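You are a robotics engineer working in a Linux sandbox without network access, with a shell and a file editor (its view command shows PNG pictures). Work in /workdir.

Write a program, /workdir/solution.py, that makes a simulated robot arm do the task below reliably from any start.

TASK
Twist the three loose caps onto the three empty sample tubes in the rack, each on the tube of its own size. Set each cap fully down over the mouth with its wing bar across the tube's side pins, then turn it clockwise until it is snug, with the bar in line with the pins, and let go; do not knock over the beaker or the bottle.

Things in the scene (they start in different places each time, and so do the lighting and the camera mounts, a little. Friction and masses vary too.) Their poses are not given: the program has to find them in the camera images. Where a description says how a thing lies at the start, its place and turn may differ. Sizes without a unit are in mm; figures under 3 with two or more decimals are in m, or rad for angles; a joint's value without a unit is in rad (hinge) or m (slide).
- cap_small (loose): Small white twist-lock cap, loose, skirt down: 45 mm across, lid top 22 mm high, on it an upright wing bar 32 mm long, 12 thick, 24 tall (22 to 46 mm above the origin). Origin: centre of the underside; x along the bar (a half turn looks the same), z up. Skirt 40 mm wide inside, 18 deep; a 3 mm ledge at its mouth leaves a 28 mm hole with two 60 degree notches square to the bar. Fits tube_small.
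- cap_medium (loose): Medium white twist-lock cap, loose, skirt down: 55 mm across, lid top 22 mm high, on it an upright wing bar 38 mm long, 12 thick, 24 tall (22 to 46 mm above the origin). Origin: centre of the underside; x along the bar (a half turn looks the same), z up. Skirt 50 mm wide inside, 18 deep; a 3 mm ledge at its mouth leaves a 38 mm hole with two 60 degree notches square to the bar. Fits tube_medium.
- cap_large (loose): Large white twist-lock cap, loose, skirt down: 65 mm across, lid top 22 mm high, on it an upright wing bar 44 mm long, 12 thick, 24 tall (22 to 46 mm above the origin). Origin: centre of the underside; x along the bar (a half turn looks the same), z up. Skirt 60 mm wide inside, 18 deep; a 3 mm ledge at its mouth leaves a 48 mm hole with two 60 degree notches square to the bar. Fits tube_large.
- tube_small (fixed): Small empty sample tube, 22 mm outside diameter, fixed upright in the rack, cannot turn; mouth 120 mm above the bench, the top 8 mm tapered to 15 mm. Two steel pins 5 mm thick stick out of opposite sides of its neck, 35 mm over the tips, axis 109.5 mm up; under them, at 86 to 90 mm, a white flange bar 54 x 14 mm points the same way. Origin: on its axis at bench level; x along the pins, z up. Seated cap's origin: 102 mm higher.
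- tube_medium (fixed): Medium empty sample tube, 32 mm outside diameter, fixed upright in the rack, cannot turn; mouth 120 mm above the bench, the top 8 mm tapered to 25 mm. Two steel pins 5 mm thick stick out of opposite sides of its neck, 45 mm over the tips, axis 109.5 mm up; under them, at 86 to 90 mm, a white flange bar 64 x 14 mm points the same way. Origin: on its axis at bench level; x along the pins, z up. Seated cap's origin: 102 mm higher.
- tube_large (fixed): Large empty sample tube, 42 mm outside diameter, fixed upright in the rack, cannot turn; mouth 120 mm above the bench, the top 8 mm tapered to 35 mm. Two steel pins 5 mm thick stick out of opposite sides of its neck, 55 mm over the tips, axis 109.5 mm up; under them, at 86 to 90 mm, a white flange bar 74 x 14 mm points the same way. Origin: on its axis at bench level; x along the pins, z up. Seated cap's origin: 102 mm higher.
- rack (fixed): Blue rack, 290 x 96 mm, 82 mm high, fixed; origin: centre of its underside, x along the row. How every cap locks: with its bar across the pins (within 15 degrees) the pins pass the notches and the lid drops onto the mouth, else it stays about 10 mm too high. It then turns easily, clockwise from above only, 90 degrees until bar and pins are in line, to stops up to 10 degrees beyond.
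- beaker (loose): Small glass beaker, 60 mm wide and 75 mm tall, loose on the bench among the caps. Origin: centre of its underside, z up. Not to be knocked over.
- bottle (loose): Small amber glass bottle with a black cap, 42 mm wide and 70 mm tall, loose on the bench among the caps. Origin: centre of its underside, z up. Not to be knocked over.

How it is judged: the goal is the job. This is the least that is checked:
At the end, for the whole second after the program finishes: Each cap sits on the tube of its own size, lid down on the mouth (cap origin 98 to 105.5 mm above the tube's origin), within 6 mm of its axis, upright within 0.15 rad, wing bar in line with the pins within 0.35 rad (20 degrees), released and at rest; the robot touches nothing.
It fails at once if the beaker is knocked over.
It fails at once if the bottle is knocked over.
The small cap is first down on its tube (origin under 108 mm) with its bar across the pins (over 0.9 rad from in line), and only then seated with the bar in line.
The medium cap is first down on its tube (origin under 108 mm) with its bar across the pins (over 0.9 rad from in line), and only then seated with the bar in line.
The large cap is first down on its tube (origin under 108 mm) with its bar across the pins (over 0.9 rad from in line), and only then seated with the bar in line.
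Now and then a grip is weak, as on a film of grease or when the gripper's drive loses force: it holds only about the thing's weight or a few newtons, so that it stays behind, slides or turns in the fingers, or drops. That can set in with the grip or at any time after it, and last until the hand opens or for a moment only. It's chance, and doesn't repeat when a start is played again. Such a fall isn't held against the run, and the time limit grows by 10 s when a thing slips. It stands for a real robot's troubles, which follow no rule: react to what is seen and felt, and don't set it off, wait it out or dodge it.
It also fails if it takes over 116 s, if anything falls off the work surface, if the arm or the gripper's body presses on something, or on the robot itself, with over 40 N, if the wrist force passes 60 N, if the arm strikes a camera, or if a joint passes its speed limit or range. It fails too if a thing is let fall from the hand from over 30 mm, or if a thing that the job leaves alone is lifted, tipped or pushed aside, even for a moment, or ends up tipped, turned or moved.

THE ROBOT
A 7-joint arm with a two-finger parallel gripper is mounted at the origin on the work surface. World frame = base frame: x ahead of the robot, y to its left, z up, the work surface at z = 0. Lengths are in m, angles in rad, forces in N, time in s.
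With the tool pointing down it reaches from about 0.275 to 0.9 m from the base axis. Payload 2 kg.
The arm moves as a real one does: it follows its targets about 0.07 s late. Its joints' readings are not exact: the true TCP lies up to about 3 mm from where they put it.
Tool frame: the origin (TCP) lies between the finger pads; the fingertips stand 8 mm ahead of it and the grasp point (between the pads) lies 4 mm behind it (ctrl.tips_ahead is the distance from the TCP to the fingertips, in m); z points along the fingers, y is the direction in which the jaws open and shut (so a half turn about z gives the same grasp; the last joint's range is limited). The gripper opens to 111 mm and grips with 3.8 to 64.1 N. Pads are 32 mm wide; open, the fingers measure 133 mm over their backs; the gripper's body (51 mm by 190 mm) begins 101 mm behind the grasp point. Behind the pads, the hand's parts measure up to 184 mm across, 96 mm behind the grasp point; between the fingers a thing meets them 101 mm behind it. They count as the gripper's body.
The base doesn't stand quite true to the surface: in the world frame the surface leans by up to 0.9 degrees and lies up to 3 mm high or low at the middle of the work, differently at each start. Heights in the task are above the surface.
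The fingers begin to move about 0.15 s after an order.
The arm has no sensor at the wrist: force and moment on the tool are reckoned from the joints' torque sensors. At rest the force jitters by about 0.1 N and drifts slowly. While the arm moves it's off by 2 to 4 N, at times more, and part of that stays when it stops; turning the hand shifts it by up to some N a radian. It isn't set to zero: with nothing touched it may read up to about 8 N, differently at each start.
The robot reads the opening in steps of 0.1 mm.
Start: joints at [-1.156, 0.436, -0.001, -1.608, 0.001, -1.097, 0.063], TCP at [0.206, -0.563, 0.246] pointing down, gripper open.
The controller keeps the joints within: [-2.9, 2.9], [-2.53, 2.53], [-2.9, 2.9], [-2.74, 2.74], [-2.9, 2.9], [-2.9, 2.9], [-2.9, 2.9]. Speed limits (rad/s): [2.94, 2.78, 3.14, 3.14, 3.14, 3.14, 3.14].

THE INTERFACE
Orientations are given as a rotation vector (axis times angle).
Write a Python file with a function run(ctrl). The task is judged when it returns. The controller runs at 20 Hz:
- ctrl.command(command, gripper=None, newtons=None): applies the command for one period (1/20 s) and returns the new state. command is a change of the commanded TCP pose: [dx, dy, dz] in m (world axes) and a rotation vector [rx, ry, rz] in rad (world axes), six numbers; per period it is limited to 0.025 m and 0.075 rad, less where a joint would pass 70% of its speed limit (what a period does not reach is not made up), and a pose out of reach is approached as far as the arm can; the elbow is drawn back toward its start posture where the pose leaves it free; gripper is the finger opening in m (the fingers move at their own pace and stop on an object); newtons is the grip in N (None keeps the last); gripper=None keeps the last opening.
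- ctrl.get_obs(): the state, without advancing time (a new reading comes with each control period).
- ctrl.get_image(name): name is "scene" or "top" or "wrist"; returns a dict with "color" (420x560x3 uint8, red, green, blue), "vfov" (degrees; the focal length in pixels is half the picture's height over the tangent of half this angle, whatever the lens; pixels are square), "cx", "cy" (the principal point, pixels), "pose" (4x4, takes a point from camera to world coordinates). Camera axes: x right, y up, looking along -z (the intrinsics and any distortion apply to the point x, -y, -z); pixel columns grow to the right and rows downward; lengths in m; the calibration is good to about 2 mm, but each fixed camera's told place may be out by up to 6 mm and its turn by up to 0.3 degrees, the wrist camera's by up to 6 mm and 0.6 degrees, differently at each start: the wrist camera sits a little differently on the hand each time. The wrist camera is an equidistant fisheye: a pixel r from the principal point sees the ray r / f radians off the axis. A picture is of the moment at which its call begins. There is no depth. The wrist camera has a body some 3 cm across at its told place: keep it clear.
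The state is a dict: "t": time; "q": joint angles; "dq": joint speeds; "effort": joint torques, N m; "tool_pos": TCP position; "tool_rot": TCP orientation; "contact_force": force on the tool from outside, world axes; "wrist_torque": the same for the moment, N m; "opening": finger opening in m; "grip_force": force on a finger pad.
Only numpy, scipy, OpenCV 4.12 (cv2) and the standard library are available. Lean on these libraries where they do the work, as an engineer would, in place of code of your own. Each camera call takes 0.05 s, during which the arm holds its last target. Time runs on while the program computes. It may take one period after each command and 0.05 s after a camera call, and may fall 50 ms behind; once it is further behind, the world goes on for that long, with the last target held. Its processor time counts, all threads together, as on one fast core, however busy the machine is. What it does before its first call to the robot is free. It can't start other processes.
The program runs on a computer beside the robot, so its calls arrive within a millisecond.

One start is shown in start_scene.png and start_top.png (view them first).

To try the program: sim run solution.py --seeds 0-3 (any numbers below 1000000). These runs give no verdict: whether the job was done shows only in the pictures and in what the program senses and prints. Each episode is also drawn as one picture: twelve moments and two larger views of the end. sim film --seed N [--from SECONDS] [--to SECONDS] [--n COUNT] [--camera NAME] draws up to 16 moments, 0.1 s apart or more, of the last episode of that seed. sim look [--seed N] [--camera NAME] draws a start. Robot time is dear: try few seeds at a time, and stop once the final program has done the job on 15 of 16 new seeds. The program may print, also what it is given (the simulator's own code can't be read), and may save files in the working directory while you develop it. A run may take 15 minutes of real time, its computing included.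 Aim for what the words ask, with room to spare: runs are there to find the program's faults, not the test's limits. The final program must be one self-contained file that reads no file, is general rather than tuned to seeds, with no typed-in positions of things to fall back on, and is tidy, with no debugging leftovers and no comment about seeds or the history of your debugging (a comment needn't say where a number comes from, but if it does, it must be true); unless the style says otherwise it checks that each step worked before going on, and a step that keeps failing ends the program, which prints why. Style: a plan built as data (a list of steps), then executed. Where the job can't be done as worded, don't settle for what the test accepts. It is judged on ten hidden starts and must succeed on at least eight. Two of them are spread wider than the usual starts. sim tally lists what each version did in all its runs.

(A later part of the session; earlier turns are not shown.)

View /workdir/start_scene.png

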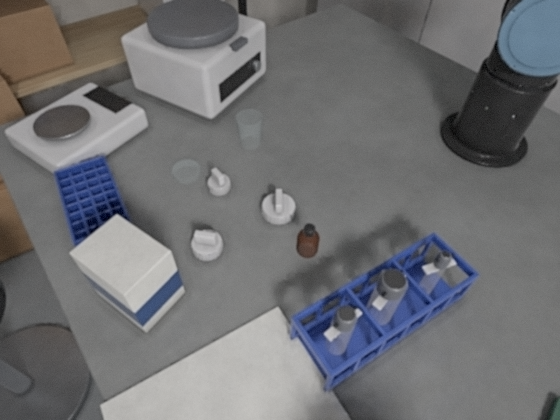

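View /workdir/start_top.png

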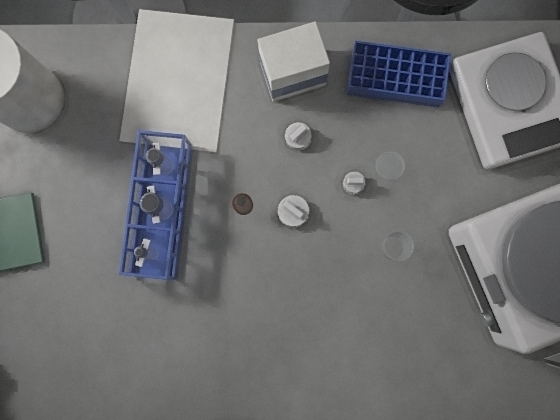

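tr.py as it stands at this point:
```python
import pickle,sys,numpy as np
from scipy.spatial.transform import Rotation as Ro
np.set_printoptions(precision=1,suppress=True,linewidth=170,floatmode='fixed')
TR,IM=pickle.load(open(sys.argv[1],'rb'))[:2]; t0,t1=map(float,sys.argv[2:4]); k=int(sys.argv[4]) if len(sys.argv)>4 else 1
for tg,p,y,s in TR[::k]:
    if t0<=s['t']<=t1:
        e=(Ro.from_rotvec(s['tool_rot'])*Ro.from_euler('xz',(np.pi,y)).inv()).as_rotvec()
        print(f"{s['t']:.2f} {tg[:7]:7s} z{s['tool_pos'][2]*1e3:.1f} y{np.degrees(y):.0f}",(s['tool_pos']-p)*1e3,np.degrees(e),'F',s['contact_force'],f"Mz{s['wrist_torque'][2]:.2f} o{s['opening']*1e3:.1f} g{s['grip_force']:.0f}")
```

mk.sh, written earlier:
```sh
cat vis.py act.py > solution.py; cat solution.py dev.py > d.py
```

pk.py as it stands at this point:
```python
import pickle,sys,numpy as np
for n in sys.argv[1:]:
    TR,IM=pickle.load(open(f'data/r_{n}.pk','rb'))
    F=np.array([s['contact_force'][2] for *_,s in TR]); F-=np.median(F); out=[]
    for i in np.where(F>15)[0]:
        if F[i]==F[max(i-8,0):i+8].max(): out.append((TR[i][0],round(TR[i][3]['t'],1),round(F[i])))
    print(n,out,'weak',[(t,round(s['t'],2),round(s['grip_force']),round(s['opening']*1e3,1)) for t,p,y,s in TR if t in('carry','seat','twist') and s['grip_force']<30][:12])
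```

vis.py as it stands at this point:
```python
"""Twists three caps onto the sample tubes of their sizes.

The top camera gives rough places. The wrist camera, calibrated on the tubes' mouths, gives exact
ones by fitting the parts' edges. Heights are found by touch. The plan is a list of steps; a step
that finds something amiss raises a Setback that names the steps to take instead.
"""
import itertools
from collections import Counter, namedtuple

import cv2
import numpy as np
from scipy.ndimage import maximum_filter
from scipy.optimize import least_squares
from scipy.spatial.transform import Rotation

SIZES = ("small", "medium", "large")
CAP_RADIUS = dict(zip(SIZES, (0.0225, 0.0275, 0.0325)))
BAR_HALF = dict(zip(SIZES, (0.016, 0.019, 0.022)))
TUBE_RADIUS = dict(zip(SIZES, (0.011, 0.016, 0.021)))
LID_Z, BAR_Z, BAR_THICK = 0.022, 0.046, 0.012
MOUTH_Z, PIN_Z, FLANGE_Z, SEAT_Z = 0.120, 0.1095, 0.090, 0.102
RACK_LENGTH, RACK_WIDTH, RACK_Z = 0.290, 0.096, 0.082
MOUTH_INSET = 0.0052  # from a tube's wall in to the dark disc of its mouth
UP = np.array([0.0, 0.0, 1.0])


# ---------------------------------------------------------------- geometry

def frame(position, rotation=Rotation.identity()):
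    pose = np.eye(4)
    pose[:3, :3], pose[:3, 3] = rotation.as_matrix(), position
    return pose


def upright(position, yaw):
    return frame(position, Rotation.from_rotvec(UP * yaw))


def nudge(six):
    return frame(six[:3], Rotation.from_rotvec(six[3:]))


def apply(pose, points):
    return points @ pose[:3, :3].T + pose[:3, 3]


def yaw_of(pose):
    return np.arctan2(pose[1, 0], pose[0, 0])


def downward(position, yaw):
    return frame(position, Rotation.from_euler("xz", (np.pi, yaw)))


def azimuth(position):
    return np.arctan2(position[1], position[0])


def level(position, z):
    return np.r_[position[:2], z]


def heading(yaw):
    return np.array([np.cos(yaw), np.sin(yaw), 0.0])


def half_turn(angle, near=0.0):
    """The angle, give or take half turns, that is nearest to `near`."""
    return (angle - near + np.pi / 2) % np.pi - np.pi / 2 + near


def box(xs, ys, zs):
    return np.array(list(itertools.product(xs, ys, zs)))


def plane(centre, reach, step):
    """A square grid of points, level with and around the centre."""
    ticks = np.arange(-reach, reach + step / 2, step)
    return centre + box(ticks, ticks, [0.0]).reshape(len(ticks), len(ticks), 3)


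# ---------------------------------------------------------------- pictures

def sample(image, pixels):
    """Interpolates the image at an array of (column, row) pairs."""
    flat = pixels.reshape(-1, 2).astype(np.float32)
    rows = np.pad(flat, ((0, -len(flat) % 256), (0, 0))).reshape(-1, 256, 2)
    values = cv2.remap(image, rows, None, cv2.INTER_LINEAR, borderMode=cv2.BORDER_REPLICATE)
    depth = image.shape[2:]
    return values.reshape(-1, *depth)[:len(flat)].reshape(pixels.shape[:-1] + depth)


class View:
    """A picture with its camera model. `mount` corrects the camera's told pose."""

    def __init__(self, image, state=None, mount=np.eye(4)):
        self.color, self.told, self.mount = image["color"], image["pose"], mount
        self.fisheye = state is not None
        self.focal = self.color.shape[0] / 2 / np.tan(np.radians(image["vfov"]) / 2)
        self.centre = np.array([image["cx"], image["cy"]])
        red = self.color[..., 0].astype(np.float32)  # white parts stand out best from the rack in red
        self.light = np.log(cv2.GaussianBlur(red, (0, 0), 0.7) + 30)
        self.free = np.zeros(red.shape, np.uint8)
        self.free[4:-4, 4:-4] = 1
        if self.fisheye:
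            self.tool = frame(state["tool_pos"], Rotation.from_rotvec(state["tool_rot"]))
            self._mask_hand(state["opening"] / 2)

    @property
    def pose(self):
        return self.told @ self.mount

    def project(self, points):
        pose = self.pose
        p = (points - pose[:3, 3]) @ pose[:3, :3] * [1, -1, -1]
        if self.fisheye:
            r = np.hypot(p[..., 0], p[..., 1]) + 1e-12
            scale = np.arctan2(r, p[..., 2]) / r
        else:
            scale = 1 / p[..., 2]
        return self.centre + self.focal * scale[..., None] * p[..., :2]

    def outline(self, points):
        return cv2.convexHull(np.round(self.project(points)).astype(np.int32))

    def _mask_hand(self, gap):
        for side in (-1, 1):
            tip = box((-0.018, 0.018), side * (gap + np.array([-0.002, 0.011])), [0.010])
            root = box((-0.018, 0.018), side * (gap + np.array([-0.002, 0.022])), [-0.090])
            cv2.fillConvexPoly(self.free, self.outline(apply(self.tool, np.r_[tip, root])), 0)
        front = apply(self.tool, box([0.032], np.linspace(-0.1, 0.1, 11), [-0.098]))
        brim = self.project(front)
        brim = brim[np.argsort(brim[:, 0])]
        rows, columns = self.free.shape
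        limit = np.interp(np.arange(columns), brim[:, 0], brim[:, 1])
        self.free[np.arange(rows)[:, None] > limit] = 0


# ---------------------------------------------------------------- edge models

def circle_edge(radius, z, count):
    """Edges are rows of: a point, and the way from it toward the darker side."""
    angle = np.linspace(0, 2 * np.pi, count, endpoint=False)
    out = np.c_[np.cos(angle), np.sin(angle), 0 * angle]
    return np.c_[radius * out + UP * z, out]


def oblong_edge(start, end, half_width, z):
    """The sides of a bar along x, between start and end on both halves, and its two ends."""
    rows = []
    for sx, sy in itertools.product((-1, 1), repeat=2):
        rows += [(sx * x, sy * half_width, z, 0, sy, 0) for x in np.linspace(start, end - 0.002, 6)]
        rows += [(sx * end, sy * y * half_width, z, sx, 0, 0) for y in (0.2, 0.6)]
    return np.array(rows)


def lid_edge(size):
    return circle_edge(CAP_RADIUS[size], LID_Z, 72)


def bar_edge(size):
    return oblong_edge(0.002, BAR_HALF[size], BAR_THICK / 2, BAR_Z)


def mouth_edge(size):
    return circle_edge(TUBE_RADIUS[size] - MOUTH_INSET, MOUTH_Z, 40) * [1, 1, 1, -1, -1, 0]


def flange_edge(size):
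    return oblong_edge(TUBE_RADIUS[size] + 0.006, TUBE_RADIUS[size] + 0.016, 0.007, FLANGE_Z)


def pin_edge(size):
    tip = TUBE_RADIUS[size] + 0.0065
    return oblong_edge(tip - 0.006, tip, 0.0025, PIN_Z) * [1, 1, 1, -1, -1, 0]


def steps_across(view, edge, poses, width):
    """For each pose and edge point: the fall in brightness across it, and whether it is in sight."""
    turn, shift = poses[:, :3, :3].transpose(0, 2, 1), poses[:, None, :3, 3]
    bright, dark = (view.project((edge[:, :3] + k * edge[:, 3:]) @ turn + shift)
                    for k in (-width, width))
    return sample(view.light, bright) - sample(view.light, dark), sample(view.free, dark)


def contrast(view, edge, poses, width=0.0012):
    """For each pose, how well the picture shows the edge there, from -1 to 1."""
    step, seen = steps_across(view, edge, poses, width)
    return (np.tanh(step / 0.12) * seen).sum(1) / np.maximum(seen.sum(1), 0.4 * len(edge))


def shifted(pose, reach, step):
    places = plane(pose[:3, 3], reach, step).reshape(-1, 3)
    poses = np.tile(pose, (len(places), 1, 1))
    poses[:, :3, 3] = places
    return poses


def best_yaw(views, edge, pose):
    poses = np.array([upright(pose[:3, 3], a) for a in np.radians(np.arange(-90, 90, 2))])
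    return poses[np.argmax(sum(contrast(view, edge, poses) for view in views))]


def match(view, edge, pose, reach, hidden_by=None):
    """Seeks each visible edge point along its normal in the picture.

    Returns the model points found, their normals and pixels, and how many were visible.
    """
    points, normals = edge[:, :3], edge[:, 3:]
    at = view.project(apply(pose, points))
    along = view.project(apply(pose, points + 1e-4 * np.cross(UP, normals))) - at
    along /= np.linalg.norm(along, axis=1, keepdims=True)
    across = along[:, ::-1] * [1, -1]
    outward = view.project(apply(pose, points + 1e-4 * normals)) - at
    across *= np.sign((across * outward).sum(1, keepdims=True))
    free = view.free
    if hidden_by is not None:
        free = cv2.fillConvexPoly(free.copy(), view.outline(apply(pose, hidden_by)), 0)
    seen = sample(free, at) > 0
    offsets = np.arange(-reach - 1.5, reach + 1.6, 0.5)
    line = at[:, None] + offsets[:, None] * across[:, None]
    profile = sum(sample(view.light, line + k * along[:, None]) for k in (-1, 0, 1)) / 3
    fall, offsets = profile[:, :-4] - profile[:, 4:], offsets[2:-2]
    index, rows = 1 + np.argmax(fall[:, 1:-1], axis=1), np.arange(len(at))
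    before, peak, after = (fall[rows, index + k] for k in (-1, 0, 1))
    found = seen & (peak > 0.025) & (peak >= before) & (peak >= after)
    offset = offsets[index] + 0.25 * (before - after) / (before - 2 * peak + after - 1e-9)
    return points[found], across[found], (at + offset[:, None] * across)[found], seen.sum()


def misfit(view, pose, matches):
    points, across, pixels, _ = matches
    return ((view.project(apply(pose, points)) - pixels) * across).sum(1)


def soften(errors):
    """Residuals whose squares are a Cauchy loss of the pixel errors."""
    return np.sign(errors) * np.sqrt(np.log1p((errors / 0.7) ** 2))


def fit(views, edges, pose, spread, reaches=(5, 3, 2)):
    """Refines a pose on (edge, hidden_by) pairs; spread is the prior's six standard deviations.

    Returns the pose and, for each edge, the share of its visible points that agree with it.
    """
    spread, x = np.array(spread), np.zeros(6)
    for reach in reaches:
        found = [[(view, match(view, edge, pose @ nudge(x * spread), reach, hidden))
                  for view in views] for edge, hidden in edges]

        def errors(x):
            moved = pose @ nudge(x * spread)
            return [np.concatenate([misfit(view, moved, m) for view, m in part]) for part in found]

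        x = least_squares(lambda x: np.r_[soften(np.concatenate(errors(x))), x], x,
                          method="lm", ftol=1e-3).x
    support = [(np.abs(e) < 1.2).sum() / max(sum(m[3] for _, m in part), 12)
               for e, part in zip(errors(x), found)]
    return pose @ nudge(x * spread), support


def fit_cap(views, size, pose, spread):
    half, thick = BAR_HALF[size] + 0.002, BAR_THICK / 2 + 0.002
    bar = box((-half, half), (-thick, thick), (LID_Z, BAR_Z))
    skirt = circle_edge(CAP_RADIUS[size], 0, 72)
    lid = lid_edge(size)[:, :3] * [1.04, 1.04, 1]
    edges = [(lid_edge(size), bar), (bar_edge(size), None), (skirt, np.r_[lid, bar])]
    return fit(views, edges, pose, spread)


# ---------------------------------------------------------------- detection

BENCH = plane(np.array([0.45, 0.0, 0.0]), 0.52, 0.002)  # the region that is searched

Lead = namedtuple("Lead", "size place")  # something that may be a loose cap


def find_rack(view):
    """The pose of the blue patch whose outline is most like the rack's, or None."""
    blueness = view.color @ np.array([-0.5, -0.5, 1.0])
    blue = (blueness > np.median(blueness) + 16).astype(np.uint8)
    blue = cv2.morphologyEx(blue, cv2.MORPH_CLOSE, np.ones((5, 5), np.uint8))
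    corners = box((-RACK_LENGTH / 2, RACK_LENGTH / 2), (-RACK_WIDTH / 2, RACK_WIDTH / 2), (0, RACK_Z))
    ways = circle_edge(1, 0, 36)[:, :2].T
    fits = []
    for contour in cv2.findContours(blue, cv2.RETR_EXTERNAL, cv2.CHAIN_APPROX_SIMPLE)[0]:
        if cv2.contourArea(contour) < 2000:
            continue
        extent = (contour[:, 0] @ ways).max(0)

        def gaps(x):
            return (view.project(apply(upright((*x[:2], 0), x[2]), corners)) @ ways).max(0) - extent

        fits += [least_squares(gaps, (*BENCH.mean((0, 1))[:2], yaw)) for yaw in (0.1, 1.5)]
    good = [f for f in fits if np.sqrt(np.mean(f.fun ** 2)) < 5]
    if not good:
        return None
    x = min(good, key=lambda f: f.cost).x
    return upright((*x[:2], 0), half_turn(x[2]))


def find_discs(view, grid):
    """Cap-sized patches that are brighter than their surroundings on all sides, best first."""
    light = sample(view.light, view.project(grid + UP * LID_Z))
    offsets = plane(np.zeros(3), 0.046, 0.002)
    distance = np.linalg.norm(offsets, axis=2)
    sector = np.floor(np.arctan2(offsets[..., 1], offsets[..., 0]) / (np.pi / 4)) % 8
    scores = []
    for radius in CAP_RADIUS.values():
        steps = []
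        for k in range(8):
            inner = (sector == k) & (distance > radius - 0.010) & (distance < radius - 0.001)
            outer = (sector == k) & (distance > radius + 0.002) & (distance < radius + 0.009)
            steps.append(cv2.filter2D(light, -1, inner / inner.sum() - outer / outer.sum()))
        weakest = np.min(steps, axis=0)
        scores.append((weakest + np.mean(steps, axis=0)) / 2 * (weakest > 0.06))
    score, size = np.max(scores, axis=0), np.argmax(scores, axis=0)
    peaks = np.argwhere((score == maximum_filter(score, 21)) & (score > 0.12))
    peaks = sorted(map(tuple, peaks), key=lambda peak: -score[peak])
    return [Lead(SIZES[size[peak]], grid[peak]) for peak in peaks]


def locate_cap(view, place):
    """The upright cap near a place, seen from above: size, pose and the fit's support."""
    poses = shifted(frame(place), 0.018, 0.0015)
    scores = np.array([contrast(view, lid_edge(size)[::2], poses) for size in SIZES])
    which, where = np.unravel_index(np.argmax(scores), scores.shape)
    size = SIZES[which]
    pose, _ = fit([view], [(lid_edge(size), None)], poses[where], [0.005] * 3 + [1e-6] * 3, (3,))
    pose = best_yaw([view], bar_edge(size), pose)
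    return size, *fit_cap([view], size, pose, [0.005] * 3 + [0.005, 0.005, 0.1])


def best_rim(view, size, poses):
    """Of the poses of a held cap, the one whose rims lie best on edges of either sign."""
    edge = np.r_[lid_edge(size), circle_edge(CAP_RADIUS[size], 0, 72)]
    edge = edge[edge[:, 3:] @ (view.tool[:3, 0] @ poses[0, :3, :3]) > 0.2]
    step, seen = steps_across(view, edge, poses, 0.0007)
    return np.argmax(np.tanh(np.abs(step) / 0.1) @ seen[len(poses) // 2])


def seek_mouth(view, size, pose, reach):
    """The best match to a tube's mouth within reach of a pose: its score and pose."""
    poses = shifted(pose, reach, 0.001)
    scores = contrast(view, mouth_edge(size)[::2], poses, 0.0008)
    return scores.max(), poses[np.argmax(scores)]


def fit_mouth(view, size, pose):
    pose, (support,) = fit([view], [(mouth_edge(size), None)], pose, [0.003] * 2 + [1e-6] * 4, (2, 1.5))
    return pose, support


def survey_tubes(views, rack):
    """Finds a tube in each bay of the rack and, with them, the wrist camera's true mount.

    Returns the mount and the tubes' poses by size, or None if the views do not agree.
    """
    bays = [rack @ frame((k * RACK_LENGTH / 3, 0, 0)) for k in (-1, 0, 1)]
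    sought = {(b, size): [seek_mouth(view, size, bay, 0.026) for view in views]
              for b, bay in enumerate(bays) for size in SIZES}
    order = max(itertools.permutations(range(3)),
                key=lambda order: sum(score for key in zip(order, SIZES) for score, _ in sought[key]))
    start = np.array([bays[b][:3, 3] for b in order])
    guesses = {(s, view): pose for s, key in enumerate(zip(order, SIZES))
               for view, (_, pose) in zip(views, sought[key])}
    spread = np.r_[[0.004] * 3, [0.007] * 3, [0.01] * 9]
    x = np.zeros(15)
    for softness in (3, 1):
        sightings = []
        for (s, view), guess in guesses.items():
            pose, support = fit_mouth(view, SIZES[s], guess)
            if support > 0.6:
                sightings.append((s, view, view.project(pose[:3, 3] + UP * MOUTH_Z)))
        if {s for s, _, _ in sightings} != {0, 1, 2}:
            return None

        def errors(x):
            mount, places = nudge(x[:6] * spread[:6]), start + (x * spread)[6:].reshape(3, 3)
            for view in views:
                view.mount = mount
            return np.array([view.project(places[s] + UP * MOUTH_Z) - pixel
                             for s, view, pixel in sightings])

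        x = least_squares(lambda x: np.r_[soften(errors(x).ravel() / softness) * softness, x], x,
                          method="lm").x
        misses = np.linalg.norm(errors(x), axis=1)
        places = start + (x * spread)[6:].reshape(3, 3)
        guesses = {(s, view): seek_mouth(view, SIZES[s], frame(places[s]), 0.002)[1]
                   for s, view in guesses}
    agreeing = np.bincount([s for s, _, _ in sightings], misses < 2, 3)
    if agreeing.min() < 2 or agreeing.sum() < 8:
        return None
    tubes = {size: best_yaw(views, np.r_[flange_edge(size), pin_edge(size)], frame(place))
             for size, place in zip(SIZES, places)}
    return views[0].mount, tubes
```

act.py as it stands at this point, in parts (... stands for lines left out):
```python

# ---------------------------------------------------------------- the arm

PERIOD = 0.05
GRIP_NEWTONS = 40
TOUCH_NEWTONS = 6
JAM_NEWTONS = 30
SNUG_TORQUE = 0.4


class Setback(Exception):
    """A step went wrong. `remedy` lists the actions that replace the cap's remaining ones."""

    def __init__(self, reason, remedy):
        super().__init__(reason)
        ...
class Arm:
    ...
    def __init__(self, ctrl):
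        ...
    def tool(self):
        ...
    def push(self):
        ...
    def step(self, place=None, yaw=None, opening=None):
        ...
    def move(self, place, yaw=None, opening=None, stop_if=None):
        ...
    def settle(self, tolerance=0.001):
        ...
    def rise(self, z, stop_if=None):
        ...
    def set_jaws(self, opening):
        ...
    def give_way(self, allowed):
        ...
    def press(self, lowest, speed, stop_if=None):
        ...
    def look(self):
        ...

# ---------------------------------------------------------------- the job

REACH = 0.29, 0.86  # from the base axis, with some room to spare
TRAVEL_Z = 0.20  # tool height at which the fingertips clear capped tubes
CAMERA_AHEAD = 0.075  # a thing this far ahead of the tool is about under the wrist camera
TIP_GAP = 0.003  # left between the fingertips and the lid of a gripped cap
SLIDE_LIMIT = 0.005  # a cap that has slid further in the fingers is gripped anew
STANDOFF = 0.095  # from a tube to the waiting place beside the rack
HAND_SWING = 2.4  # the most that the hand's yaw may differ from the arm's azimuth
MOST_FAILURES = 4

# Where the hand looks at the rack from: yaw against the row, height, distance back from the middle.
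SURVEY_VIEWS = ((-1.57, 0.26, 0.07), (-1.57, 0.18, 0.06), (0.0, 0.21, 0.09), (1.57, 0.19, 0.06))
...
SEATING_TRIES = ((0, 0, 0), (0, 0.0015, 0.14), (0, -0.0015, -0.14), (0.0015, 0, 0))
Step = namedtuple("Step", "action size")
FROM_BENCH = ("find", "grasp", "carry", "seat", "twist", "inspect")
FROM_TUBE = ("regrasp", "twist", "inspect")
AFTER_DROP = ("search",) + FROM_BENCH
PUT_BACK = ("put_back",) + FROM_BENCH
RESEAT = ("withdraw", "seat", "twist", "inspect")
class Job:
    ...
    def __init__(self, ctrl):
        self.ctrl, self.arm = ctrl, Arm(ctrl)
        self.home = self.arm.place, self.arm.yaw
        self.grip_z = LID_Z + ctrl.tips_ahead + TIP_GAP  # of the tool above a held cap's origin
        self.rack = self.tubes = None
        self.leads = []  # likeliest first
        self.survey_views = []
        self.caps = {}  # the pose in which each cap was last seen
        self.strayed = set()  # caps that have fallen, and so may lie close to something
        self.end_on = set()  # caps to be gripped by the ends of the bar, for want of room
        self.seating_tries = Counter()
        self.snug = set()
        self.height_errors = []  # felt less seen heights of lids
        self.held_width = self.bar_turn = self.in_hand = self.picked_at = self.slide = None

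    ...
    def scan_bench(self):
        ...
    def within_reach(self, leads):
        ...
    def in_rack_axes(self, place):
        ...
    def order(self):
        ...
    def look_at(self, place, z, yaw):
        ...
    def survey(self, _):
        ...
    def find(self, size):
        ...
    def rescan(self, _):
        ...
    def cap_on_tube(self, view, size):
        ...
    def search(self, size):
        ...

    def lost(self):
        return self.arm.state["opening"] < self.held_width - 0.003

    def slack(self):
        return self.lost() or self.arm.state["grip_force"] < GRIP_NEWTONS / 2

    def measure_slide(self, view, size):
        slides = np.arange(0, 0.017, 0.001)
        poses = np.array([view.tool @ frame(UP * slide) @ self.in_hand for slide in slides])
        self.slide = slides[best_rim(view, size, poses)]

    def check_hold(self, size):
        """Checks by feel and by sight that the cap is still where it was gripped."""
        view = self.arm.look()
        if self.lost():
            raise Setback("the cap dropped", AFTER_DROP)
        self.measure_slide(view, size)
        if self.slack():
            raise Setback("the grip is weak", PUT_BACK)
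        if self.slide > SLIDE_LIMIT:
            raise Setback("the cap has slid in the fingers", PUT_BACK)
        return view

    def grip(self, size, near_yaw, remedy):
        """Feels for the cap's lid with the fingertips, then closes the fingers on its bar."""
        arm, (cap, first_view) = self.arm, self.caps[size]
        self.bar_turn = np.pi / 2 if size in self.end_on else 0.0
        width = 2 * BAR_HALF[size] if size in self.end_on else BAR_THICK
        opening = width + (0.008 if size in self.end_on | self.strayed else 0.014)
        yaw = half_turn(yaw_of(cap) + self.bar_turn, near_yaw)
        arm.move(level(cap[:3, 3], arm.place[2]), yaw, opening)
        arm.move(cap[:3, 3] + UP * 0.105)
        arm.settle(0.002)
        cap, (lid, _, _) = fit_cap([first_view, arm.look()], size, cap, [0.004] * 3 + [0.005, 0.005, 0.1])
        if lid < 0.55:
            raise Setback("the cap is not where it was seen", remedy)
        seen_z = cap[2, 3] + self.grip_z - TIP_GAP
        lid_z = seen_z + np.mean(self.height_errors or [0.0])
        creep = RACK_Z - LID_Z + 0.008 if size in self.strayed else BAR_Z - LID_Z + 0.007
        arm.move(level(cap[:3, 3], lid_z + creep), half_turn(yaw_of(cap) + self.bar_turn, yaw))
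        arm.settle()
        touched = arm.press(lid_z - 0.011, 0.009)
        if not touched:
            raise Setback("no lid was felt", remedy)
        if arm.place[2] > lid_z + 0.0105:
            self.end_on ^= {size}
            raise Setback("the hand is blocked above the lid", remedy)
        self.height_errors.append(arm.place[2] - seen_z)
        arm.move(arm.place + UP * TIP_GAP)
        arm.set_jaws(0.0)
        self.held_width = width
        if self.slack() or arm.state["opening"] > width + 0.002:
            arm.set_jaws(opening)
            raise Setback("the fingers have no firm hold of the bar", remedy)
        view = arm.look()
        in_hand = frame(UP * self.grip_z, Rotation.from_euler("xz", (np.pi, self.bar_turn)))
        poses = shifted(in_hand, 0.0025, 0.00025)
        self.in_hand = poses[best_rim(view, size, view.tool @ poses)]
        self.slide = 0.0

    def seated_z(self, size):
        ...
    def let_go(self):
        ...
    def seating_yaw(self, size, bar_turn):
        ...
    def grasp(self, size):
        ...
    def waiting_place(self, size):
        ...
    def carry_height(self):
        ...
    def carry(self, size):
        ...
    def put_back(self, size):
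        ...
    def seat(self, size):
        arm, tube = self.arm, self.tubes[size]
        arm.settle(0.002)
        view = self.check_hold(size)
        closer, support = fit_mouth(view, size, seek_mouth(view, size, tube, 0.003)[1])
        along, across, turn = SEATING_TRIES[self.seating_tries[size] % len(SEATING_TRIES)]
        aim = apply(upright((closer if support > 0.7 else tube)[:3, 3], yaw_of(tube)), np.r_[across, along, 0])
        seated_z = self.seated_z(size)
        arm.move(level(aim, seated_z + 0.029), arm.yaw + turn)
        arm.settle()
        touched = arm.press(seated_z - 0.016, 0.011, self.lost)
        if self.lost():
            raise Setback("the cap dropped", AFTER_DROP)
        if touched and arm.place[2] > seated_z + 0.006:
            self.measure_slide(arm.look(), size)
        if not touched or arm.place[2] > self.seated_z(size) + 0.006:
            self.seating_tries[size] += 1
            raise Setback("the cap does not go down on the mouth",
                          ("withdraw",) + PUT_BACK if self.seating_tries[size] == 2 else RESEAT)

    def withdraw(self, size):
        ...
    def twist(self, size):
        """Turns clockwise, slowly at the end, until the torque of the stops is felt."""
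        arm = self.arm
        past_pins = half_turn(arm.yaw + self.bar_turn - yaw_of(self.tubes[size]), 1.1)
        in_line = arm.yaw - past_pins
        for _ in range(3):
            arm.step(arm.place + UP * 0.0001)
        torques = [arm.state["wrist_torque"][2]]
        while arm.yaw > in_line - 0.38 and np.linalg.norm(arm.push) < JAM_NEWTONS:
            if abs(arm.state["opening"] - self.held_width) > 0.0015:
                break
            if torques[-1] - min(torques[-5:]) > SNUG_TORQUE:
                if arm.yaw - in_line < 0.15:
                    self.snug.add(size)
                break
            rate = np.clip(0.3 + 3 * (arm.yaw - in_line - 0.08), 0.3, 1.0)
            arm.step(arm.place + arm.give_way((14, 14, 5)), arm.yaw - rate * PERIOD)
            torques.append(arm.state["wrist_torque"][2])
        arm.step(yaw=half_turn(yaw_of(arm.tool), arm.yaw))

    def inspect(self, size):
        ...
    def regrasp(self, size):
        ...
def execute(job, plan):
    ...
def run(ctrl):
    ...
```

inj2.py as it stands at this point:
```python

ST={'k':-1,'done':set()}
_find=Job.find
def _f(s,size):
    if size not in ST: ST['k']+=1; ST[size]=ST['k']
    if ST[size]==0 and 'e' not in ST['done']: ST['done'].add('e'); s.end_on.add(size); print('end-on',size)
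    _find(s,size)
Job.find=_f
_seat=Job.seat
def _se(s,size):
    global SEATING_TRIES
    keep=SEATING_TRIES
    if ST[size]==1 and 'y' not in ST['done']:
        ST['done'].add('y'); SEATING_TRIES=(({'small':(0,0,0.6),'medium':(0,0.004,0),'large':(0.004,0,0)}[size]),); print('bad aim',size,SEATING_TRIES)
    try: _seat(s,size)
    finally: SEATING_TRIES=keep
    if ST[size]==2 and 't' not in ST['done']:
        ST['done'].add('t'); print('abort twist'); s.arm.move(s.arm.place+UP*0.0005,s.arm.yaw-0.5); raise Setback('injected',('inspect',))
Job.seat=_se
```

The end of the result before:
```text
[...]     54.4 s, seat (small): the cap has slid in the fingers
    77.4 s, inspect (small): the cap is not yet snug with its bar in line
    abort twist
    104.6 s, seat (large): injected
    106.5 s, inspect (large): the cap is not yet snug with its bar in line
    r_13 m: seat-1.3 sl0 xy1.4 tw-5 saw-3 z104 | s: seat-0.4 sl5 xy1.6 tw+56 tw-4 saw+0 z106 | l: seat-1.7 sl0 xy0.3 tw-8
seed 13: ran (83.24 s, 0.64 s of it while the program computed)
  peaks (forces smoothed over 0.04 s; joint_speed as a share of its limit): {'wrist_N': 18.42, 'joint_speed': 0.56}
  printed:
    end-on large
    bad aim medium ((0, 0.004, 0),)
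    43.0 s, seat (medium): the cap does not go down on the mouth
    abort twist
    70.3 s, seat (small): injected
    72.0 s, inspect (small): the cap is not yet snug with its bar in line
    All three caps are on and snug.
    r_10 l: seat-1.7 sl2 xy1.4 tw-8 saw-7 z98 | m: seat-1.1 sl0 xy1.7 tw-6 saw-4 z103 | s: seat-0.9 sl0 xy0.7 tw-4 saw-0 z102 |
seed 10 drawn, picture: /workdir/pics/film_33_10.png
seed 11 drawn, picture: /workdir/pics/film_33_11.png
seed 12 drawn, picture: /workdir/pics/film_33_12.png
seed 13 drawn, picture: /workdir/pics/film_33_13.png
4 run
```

```bash
cd /workdir; python3 tr.py data/r_13.pk 73.5 76.3 2; cat > t9.py <<'E'
exec(open('solution.py').read())
import pickle,sys
TR,IM=pickle.load(open(f'data/r_{sys.argv[1]}.pk','rb'))
out=[]
for t,im,st,m in IM:
    if 0.011<st['opening']<0.013 and float(sys.argv[2])<st['t']<float(sys.argv[3]):
        v=View(im,st,m); c=v.project(apply(v.tool,np.array([0.012,0,0.012]))); M=np.array([[4,0,200-4*c[0]],[0,4,160-4*c[1]]])
        img=cv2.warpAffine(v.color[...,::-1].copy(),M,(400,300),flags=cv2.INTER_CUBIC); cv2.putText(img,f"{t} {st['t']:.1f}",(5,20),0,0.6,(0,0,255),1); 
        for y in (60,100,140): img[y,::4]=(0,0,255)
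        out.append(img)
while len(out)%3: out.append(out[0]*0)
cv2.imwrite('m.png',np.vstack([np.hstack(out[i:i+3]) for i in range(0,len(out),3)]))
E
python3 t9.py 13 30 76
```

View /workdir/m.png

```text
73.59 seat    z146.2 y62 [0.3 0.2 0.9] [ 0.0 -0.0 -0.0] F [ 3.4  3.7 -0.8] Mz-0.94 o11.8 g40
73.69 seat    z145.1 y62 [0.4 0.2 0.9] [ 0.0 -0.1 -0.0] F [ 3.3  3.8 -0.8] Mz-0.95 o11.8 g40
73.79 seat    z144.0 y62 [0.3 0.2 0.9] [ 0.0 -0.0  0.0] F [ 3.7  3.7 -0.5] Mz-0.97 o11.8 g40
73.89 seat    z142.8 y62 [0.1 0.1 0.8] [ 0.0 -0.0 -0.0] F [ 4.0  3.8 -0.4] Mz-1.04 o11.8 g40
73.99 seat    z141.6 y62 [0.0 0.0 0.7] [ 0.0 -0.0 -0.0] F [ 4.1  3.7 -0.8] Mz-1.05 o11.8 g40
74.09 seat    z140.5 y62 [-0.0 -0.0  0.7] [ 0.0 -0.0  0.0] F [ 4.3  3.4 -0.7] Mz-1.01 o11.8 g40
74.19 seat    z139.4 y62 [-0.0 -0.0  0.7] [ 0.0 -0.0  0.0] F [ 4.2  2.9 -0.6] Mz-0.97 o11.8 g40
74.29 seat    z138.3 y62 [-0.0 -0.0  0.7] [-0.0 -0.0  0.0] F [ 4.1  3.2 -0.3] Mz-0.96 o11.8 g40
74.39 seat    z137.2 y62 [-0.1 -0.0  0.7] [-0.0 -0.0  0.0] F [ 4.1  3.7 -0.1] Mz-1.03 o11.8 g40
74.49 seat    z136.1 y62 [-0.1 -0.0  0.7] [-0.0 -0.0 -0.0] F [ 3.9  3.8 -0.1] Mz-1.02 o11.8 g40
74.59 seat    z135.0 y62 [-0.1 -0.0  0.7] [-0.0 -0.0 -0.0] F [ 4.3  3.8 -0.2] Mz-1.08 o11.8 g40
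74.69 seat    z133.9 y62 [-0.1 -0.0  0.7] [-0.0 -0.0 -0.0] F [ 4.2  4.0 -0.3] Mz-1.09 o11.8 g40
74.79 seat    z133.0 y62 [-0.1 -0.0  0.9] [-0.0  0.0  0.0] F [ 0.8  5.3 21.2] Mz-1.07 o11.8 g40
74.89 twist   z133.1 y62 [-0.1 -0.0 -0.2] [-0.0 -0.0  0.0] F [2.3 4.5 9.6] Mz-1.05 o11.8 g40
74.99 twist   z133.2 y62 [-0.1 -0.1 -0.4] [-0.0 -0.0  0.0] F [4.5 4.3 1.9] Mz-1.04 o11.8 g40
75.09 twist   z133.3 y56 [-0.4 -0.1 -0.2] [ 0.1 -0.0  3.2] F [ 3.8  3.9 -0.2] Mz-0.99 o11.8 g40
75.19 twist   z133.5 y51 [-0.2 -0.9 -0.1] [ 0.0 -0.0  3.5] F [ 3.4  2.7 -0.6] Mz-0.84 o11.8 g40
75.29 twist   z133.2 y45 [-0.4 -0.7 -0.3] [-0.0 -0.0  3.5] F [ 4.4  3.6 -1.5] Mz-1.01 o11.8 g40
75.39 twist   z133.1 y39 [-0.4 -0.3 -0.4] [-0.0 -0.0  3.6] F [ 3.9  4.3 -0.1] Mz-0.95 o11.8 g40
75.49 twist   z133.1 y33 [-0.4 -0.2 -0.4] [-0.0 -0.0  3.6] F [ 3.4  4.1 -0.6] Mz-0.79 o11.8 g40
75.59 twist   z133.1 y28 [-0.5 -0.3 -0.4] [-0.0 -0.0  3.6] F [ 2.7  2.9 -1.6] Mz-0.59 o11.8 g40
75.69 twist   z133.1 y28 [-0.4 -0.4 -0.4] [-0.0 -0.0 -1.8] F [2.1 4.3 0.3] Mz-0.58 o11.8 g40
75.79 inspect z133.0 y28 [-0.3  0.1 -0.5] [-0.1  0.0 -0.1] F [2.3 1.5 5.3] Mz-0.55 o11.8 g40
75.89 inspect z133.0 y28 [-0.3  0.4 -0.5] [-0.0  0.1 -0.0] F [ 2.6  4.0 -1.9] Mz-0.54 o18.1 g0
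75.99 inspect z132.9 y28 [-0.4 -0.3 -0.6] [-0.0  0.1 -0.0] F [ 2.2  3.9 -1.9] Mz-0.52 o25.0 g0
76.09 inspect z133.1 y28 [-0.3 -0.3 -0.5] [-0.0  0.1 -0.0] F [ 2.3  4.0 -1.8] Mz-0.51 o25.9 g0
76.19 inspect z133.3 y28 [-0.2 -0.0 -0.7] [-0.0  0.0 -0.0] F [ 2.2  3.7 -2.0] Mz-0.52 o26.0 g0
76.29 inspect z135.4 y28 [-1.0 -0.6 -9.7] [-0.1  0.1 -0.0] F [ 1.9  3.8 -3.4] Mz-0.42 o26.0 g0
```

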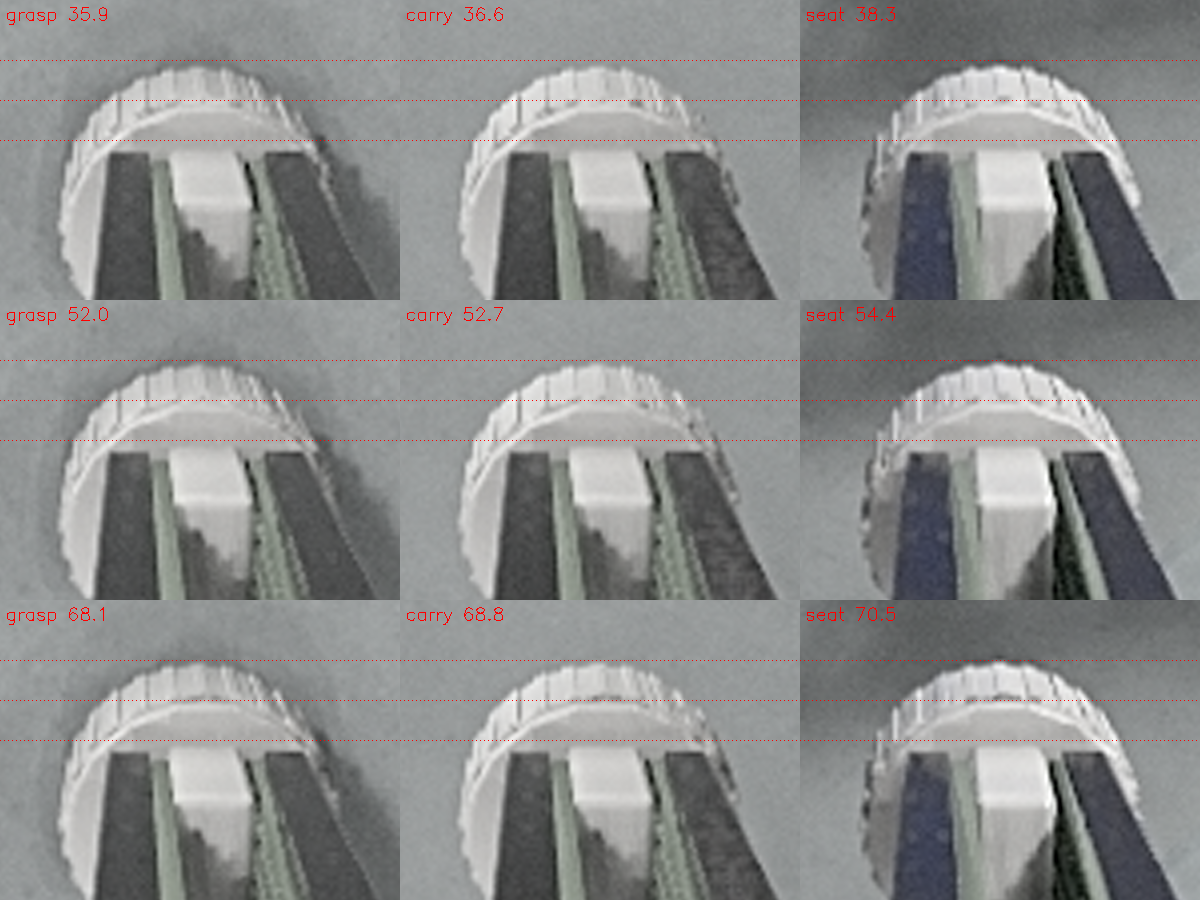

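```bash
cd /workdir; cat > t10.py <<'E'
exec(open('solution.py').read())
import pickle,sys
np.set_printoptions(precision=2,suppress=True,linewidth=200)
def slide_of(before,now,size,grip_z=0.033):
    angles,heights=np.meshgrid(np.linspace(-0.9,0.9,25),np.arange(-0.005,LID_Z+0.008,0.001))
    R=CAP_RADIUS[size]
    skirt=np.dstack([R*np.cos(angles),R*np.sin(angles),grip_z-heights])
    def pattern(view,slide):
        light=sample(view.light,view.project(apply(view.tool,skirt+UP*slide)))
        e=np.tanh(np.abs(light[2:]-light[:-2])/0.08).astype(np.float32)
        e-=e.mean(0); return e.ravel()/np.linalg.norm(e)
    slides=np.arange(-0.003,0.018,0.001); ref=pattern(before,0)
    sc=np.array([ref@pattern(now,s) for s in slides]); return round(slides[sc.argmax()]*1e3),round(float(sc.max()),2)
for n in range(14):
    TR,IM=pickle.load(open(f'data/r_{n}.pk','rb')); r=[]; ref=None
    for i,(t,im,st,m) in enumerate(IM):
        v=View(im,st,m)
        if t=='find': size=locate_cap(v,level(v.tool[:3,3]+0.075*v.tool[:3,0],0))[0] if st['tool_pos'][2]>0.15 else size
        if st['grip_force']>1:
            if t in('grip','grasp','regrasp'): ref=v; r.append('|'+size[0])
            else: r.append('%d(%.2f)'%slide_of(ref,v,size))
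    print(n,*r)
    tw=[(s['wrist_torque'][2],s['effort'][6]) for t,p,y,s in TR if t=='twist']
    if n in(4,13,11):
        a=np.array(tw)[:100 if n==13 else 50]; print(a[:,0]);print(a[:,1])
E
python3 t10.py
```

```text
0 |l 5(0.49) 5(0.33) |m 0(0.71) 0(0.40) |s 0(0.55) 1(0.35)
1 |m 0(0.89) 6(0.28) |l 0(0.80) 0(0.36) |s 0(0.88) 0(0.37)
2 |s 0(0.73) 0(0.37) |l 0(0.76) 0(0.41) |m 0(0.86) 0(0.77)
3 |s 0(0.78) 0(0.71) |l 0(0.67) 0(0.37) |m 0(0.74) 0(0.74)
4 |m 0(0.91) |m 0(0.83) 0(0.87) |s 0(0.74) -1(0.30) |l 0(0.89) 0(0.61)
[1.86 1.84 1.84 1.9  1.87 1.81 1.73 1.86 1.9  1.98 1.96 1.82 1.83 1.82 1.81 1.75 1.67 1.56 1.57 1.57 1.51 1.54 1.27 1.2  1.26 1.23 1.21 1.16 1.03 0.92 0.93 0.85 0.76 0.82 0.66 0.62 0.51 0.51 0.47
 0.44 0.38 0.31 0.29 0.21 0.2  0.45 0.68 0.7  1.85 1.86]
[1.76 1.75 1.75 2.09 2.02 1.94 1.86 1.98 2.02 2.1  2.08 1.95 1.94 1.93 1.92 1.88 1.8  1.68 1.7  1.7  1.63 1.67 1.39 1.33 1.38 1.36 1.34 1.29 1.16 1.04 1.04 0.95 0.86 0.93 0.76 0.72 0.6  0.62 0.57
 0.55 0.48 0.41 0.38 0.32 0.31 0.55 0.78 0.75 1.77 1.77]
5 |s 0(0.78) 0(0.69) |l 0(0.75) 0(0.70) |m 0(0.73) 0(0.85)
6 |l 0(0.62) |l 0(0.43) 0(0.30) |s 0(0.43) 2(0.22)
7 |l 0(0.66) |l 0(0.80) 0(0.71) |m 0(0.79) |m 2(0.43) 1(0.44) |s 0(0.60) 7(0.28) |s 0(0.63) 0(0.35)
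8 |l 0(0.78) |l 0(0.82) 0(0.38) |s 0(0.81) |s 0(0.66) 0(0.24) |m 0(0.81) 0(0.84)
9 |s 4(0.23) |s 0(0.48) 0(0.34) |m 0(0.63) |m 0(0.42) 0(0.52) |l 0(0.55) 1(0.36)
10 |l 0(0.67) -3(0.22) |m 0(0.78) 1(0.41) 1(0.45) 1(0.43) |s 0(0.86) 0(0.84) |s
11 |s 0(0.72) 0(0.54) |m 0(0.62) 0(0.52) 0(0.44) 0(0.50) |l 0(0.78) 0(0.63) |l
[ 0.14  0.12  0.13  0.09 -0.06 -0.08 -0.32 -0.26 -0.3  -0.31 -0.28 -0.31 -0.29 -0.42 -0.38 -0.56 -0.42 -0.55 -0.64 -0.7  -0.74 -0.82 -0.85 -0.83 -0.84 -0.86 -1.01 -0.9  -0.85 -0.93 -0.93 -1.02 -1.02
 -0.95 -0.97 -1.03 -1.02 -1.01 -0.99 -0.93 -0.98 -0.98 -1.   -0.96 -0.83 -0.64 -0.44 -0.48  1.06  1.08]
[ 0.22  0.21  0.21  0.27  0.09  0.03 -0.19 -0.13 -0.17 -0.19 -0.16 -0.19 -0.16 -0.29 -0.26 -0.43 -0.31 -0.43 -0.51 -0.57 -0.62 -0.7  -0.73 -0.7  -0.71 -0.74 -0.88 -0.78 -0.74 -0.83 -0.82 -0.91 -0.91
 -0.85 -0.86 -0.93 -0.92 -0.9  -0.9  -0.84 -0.87 -0.88 -0.91 -0.86 -0.73 -0.53 -0.34 -0.43  0.97  0.98]
12 |s 0(0.53) 1(0.26) |l 0(0.78) 0(0.78) |m 0(0.52) 0(0.31) |m
13 |m 0(0.89) 0(0.82) |s 0(0.85) 1(0.67) |s 0(0.84) 1(0.75) |s 0(0.85) 1(0.73) |s |l 1(0.65) 0(0.67) |l
[-0.01 -0.02 -0.02  0.01  0.01  0.1   0.16  0.27  0.17  0.23  0.32  0.36  0.33  0.38  0.4   0.42  0.34  0.47  0.56  0.57  0.58  0.73  0.73  0.91  0.85  0.89  0.94  0.97  1.06  1.07  1.    0.99  1.02
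  1.09  1.08  1.05  1.06  1.05  1.02  0.97  0.92  0.98  1.    1.1   1.09  1.19  1.36  1.62  1.66 -1.05 -1.05 -1.04 -1.02 -0.99 -0.87 -0.84 -0.9  -1.01 -1.04 -0.95 -0.92 -0.79 -0.76 -0.59 -0.51 -0.58
 -0.61 -0.58 -0.57 -0.47 -0.46 -0.42 -0.43 -0.44 -0.52 -0.43 -0.49 -0.33 -0.24 -0.15 -0.13 -0.11 -0.13 -0.12  0.1   0.11  0.09  0.1   0.05  0.07  0.09  0.09  0.08  0.09  0.17  0.15  0.19  0.29  0.36
  0.53]
[ 0.08  0.08  0.07  0.19  0.14  0.23  0.29  0.39  0.29  0.34  0.44  0.48  0.45  0.5   0.53  0.54  0.47  0.6   0.68  0.69  0.71  0.84  0.85  1.03  0.97  1.01  1.07  1.08  1.18  1.18  1.1   1.09  1.12
  1.18  1.17  1.15  1.16  1.15  1.13  1.08  1.02  1.08  1.11  1.19  1.18  1.29  1.46  1.72  1.71 -1.14 -1.13 -1.13 -0.84 -0.85 -0.75 -0.72 -0.78 -0.89 -0.92 -0.83 -0.81 -0.67 -0.64 -0.47 -0.39 -0.75
 -0.51 -0.49 -0.48 -0.29 -0.33 -0.28 -0.31 -0.31 -0.41 -0.31 -0.36 -0.22 -0.11 -0.01 -0.02  0.02 -0.01 -0.01  0.2   0.21  0.19  0.2   0.16  0.16  0.19  0.19  0.18  0.2   0.27  0.25  0.3   0.4   0.47
  0.64]
```

```bash
cd /workdir; python3 - <<'E'
def rep(a,b):
    global s
    assert s.count(a)==1,a
    s=s.replace(a,b)
def between(a,b,new):
    global s
    i=s.index(a);j=s.index(b,i); s=s[:i]+new+s[j:]
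s=open('vis.py').read()
between('def best_rim','def seek_mouth','''def slide_between(before, now, size, grip_z):
    """How far a held cap has slid out of the fingers between two wrist views.

    Compares the edges across the front of its skirt, whatever their sign, as the light changes.
    """
    angle, height = np.meshgrid(np.linspace(-0.9, 0.9, 25), np.arange(-0.005, LID_Z + 0.008, 0.001))
    radius = CAP_RADIUS[size]
    skirt = np.dstack([radius * np.cos(angle), radius * np.sin(angle), grip_z - height])

    def pattern(view, slide):
        light = sample(view.light, view.project(apply(view.tool, skirt + UP * slide)))
        edges = np.tanh(np.abs(light[2:] - light[:-2]) / 0.08)
        edges -= edges.mean(0)
        return edges.ravel() / np.linalg.norm(edges)

    slides = np.arange(0, 0.018, 0.001)
    likeness = np.array([pattern(now, slide) for slide in slides]) @ pattern(before, 0)
    return slides[np.argmax(likeness)] if likeness.max() > likeness[0] + 0.12 else 0.0


''')
between('def steps_across','def shifted','''def contrast(view, edge, poses, width=0.0012):
    """For each pose, how well the picture shows the edge there, from -1 to 1."""
    turn, shift = poses[:, :3, :3].transpose(0, 2, 1), poses[:, None, :3, 3]
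    bright, dark = (view.project((edge[:, :3] + k * edge[:, 3:]) @ turn + shift)
                    for k in (-width, width))
    step = np.tanh((sample(view.light, bright) - sample(view.light, dark)) / 0.12)
    seen = sample(view.free, dark)
    return (step * seen).sum(1) / np.maximum(seen.sum(1), 0.4 * len(edge))


''')
between('def downward','def azimuth','')
open('vis.py','w').write(s)
s=open('act.py').read()
between("    def measure_slide","    def check_hold","")
rep("self.measure_slide(view, size)","self.slide = slide_between(self.grip_view, view, size, self.grip_z)")
rep("self.measure_slide(arm.look(), size)","self.slide = slide_between(self.grip_view, arm.look(), size, self.grip_z)")
between("        view = arm.look()\n        in_hand","        self.slide = 0.0","        self.grip_view = arm.look()\n")
rep("self.in_hand = self.picked_at","self.grip_view = self.picked_at")
rep("SLIDE_LIMIT = 0.005","SLIDE_LIMIT = 0.0075")
rep("SNUG_TORQUE = 0.4\n","SNUG_TORQUE = 0.35\nTORQUE_RIPPLE = 3.5  # N m that the reading may rise per radian of free turning\n")
rep('''torques = [arm.state["wrist_torque"][2]]''','''felt = [arm.state["wrist_torque"][2] + TORQUE_RIPPLE * arm.yaw]''')
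rep("torques[-1] - min(torques[-5:])","felt[-1] - min(felt[-5:])")
rep('''torques.append(arm.state["wrist_torque"][2])''','''felt.append(arm.state["wrist_torque"][2] + TORQUE_RIPPLE * arm.yaw)''')
open('act.py','w').write(s)
E
sh mk.sh; sed -i 's/^def slide_of/def slide_old/; s/r.append(.%d(%.2f).%slide_of(ref,v,size))/r.append(round(slide_between(ref,v,size,0.033)*1e3))/; s/if n in(4,13,11)/if 0/' t10.py; python3 t10.py
sed -i "s/{'small':(0,0,0.6),'medium':(0,0.004,0),'large':(0.004,0,0)}\[size\]/(0,0,0.6)/; s/if ST\[size\]==0 and/if 0 and/" inj2.py
cat >> inj2.py <<'E'
_press=Arm.press
def _p(s,lowest,speed,stop_if=None):
    if TAG[0]=='seat' and ST['k']==0 and 'd' not in ST['done']:
        ST['done'].add('d'); print('drop over tube')
        for i in range(6): s.step(opening=0.0135)
        s.step(opening=0.0)
    return _press(s,lowest,speed,stop_if)
Arm.press=_p
E
sed -i '/abort twist/s/^/#/; s/    if ST\[size\]==2 and .*/    pass/' inj2.py
cat d.py inj2.py > di.py; sim run di.py --seeds 12,14,15
```

```text
0 |l 5 5 |m 0 0 |s 0 0
1 |m 0 0 |l 0 0 |s 0 0
2 |s 0 0 |l 0 0 |m 0 0
3 |s 0 0 |l 0 0 |m 0 0
4 |m 0 |m 0 0 |s 0 0 |l 0 0
5 |s 0 0 |l 0 0 |m 0 0
6 |l 0 |l 0 0 |s 0 0
7 |l 0 |l 0 0 |m 0 |m 0 0 |s 0 0 |s 0 0
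8 |l 0 |l 0 0 |s 0 |s 0 0 |m 0 0
9 |s 0 |s 0 0 |m 0 |m 0 0 |l 0 0
10 |l 0 0 |m 0 0 0 0 |s 0 0 |s
11 |s 0 0 |m 0 0 0 0 |l 0 0 |l
12 |s 0 0 |l 0 0 |m 0 0 |m
13 |m 0 0 |s 0 0 |s 0 0 |s 0 0 |s |l 0 0 |l
seed 12: ran (41.59 s, 0.64 s of it while the program computed)
  peaks (forces smoothed over 0.04 s; joint_speed as a share of its limit): {'wrist_N': 9.41, 'joint_speed': 0.49}
  printed:
    drop over tube
    20.8 s, seat (medium): the cap dropped
    22.7 s, search (medium): the cap fell onto its tube
    23.9 s, inspect (medium): the cap is not yet snug with its bar in line
    25.2 s, regrasp (medium): the cap is not where it was seen
    26.6 s, inspect (medium): the cap is not yet snug with its bar in line
    32.8 s, regrasp (medium): the hand is blocked above the lid
    34.7 s, inspect (medium): the cap is not yet snug with its bar in line
    38.5 s, regrasp (medium): the hand is blocked above the lid
    40.2 s, inspect (medium): the cap is not yet snug with its bar in line
    Stopped, as this keeps failing: inspect (medium): the cap is not yet snug with its bar in line.
    r_14 
seed 14: ran (83.79 s, 0.69 s of it while the program computed)
  peaks (forces smoothed over 0.04 s; joint_speed as a share of its limit): {'wrist_N': 24.06, 'joint_speed': 0.48}
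  printed:
    drop over tube
    22.5 s, seat (small): the cap dropped
    24.3 s, search (small): the cap fell onto its tube
    25.5 s, inspect (small): the cap is not yet snug with its bar in line
    bad aim medium ((0, 0, 0.6),)
    50.5 s, seat (medium): the cap does not go down on the mouth
    All three caps are on and snug.
    r_16 tw-5 saw+1 z100 | m: seat-1.4 sl0 xy2.3 tw-8 saw-6 z97 | l: seat-0.3 sl0 xy0.4 tw-9 saw-6 z101 |
seed 15: ran (37.62 s, 0.67 s of it while the program computed)
  peaks (forces smoothed over 0.04 s; joint_speed as a share of its limit): {'wrist_N': 20.96, 'joint_speed': 0.49}
  printed:
    drop over tube
    21.1 s, seat (medium): the cap dropped
    23.0 s, search (medium): the cap fell onto its tube
    24.2 s, inspect (medium): the cap is not yet snug with its bar in line
    25.5 s, regrasp (medium): the cap is not where it was seen
    26.8 s, inspect (medium): the cap is not yet snug with its bar in line
    28.9 s, regrasp (medium): the cap is not where it was seen
    30.1 s, inspect (medium): the cap is not yet snug with its bar in line
    34.6 s, regrasp (medium): the hand is blocked above the lid
    36.3 s, inspect (medium): the cap is not yet snug with its bar in line
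    Stopped, as this keeps failing: inspect (medium): the cap is not yet snug with its bar in line.
    r_15 
seed 12 drawn, picture: /workdir/pics/film_36_12.png
seed 14 drawn, picture: /workdir/pics/film_36_14.png
seed 15 drawn, picture: /workdir/pics/film_36_15.png
3 run
```

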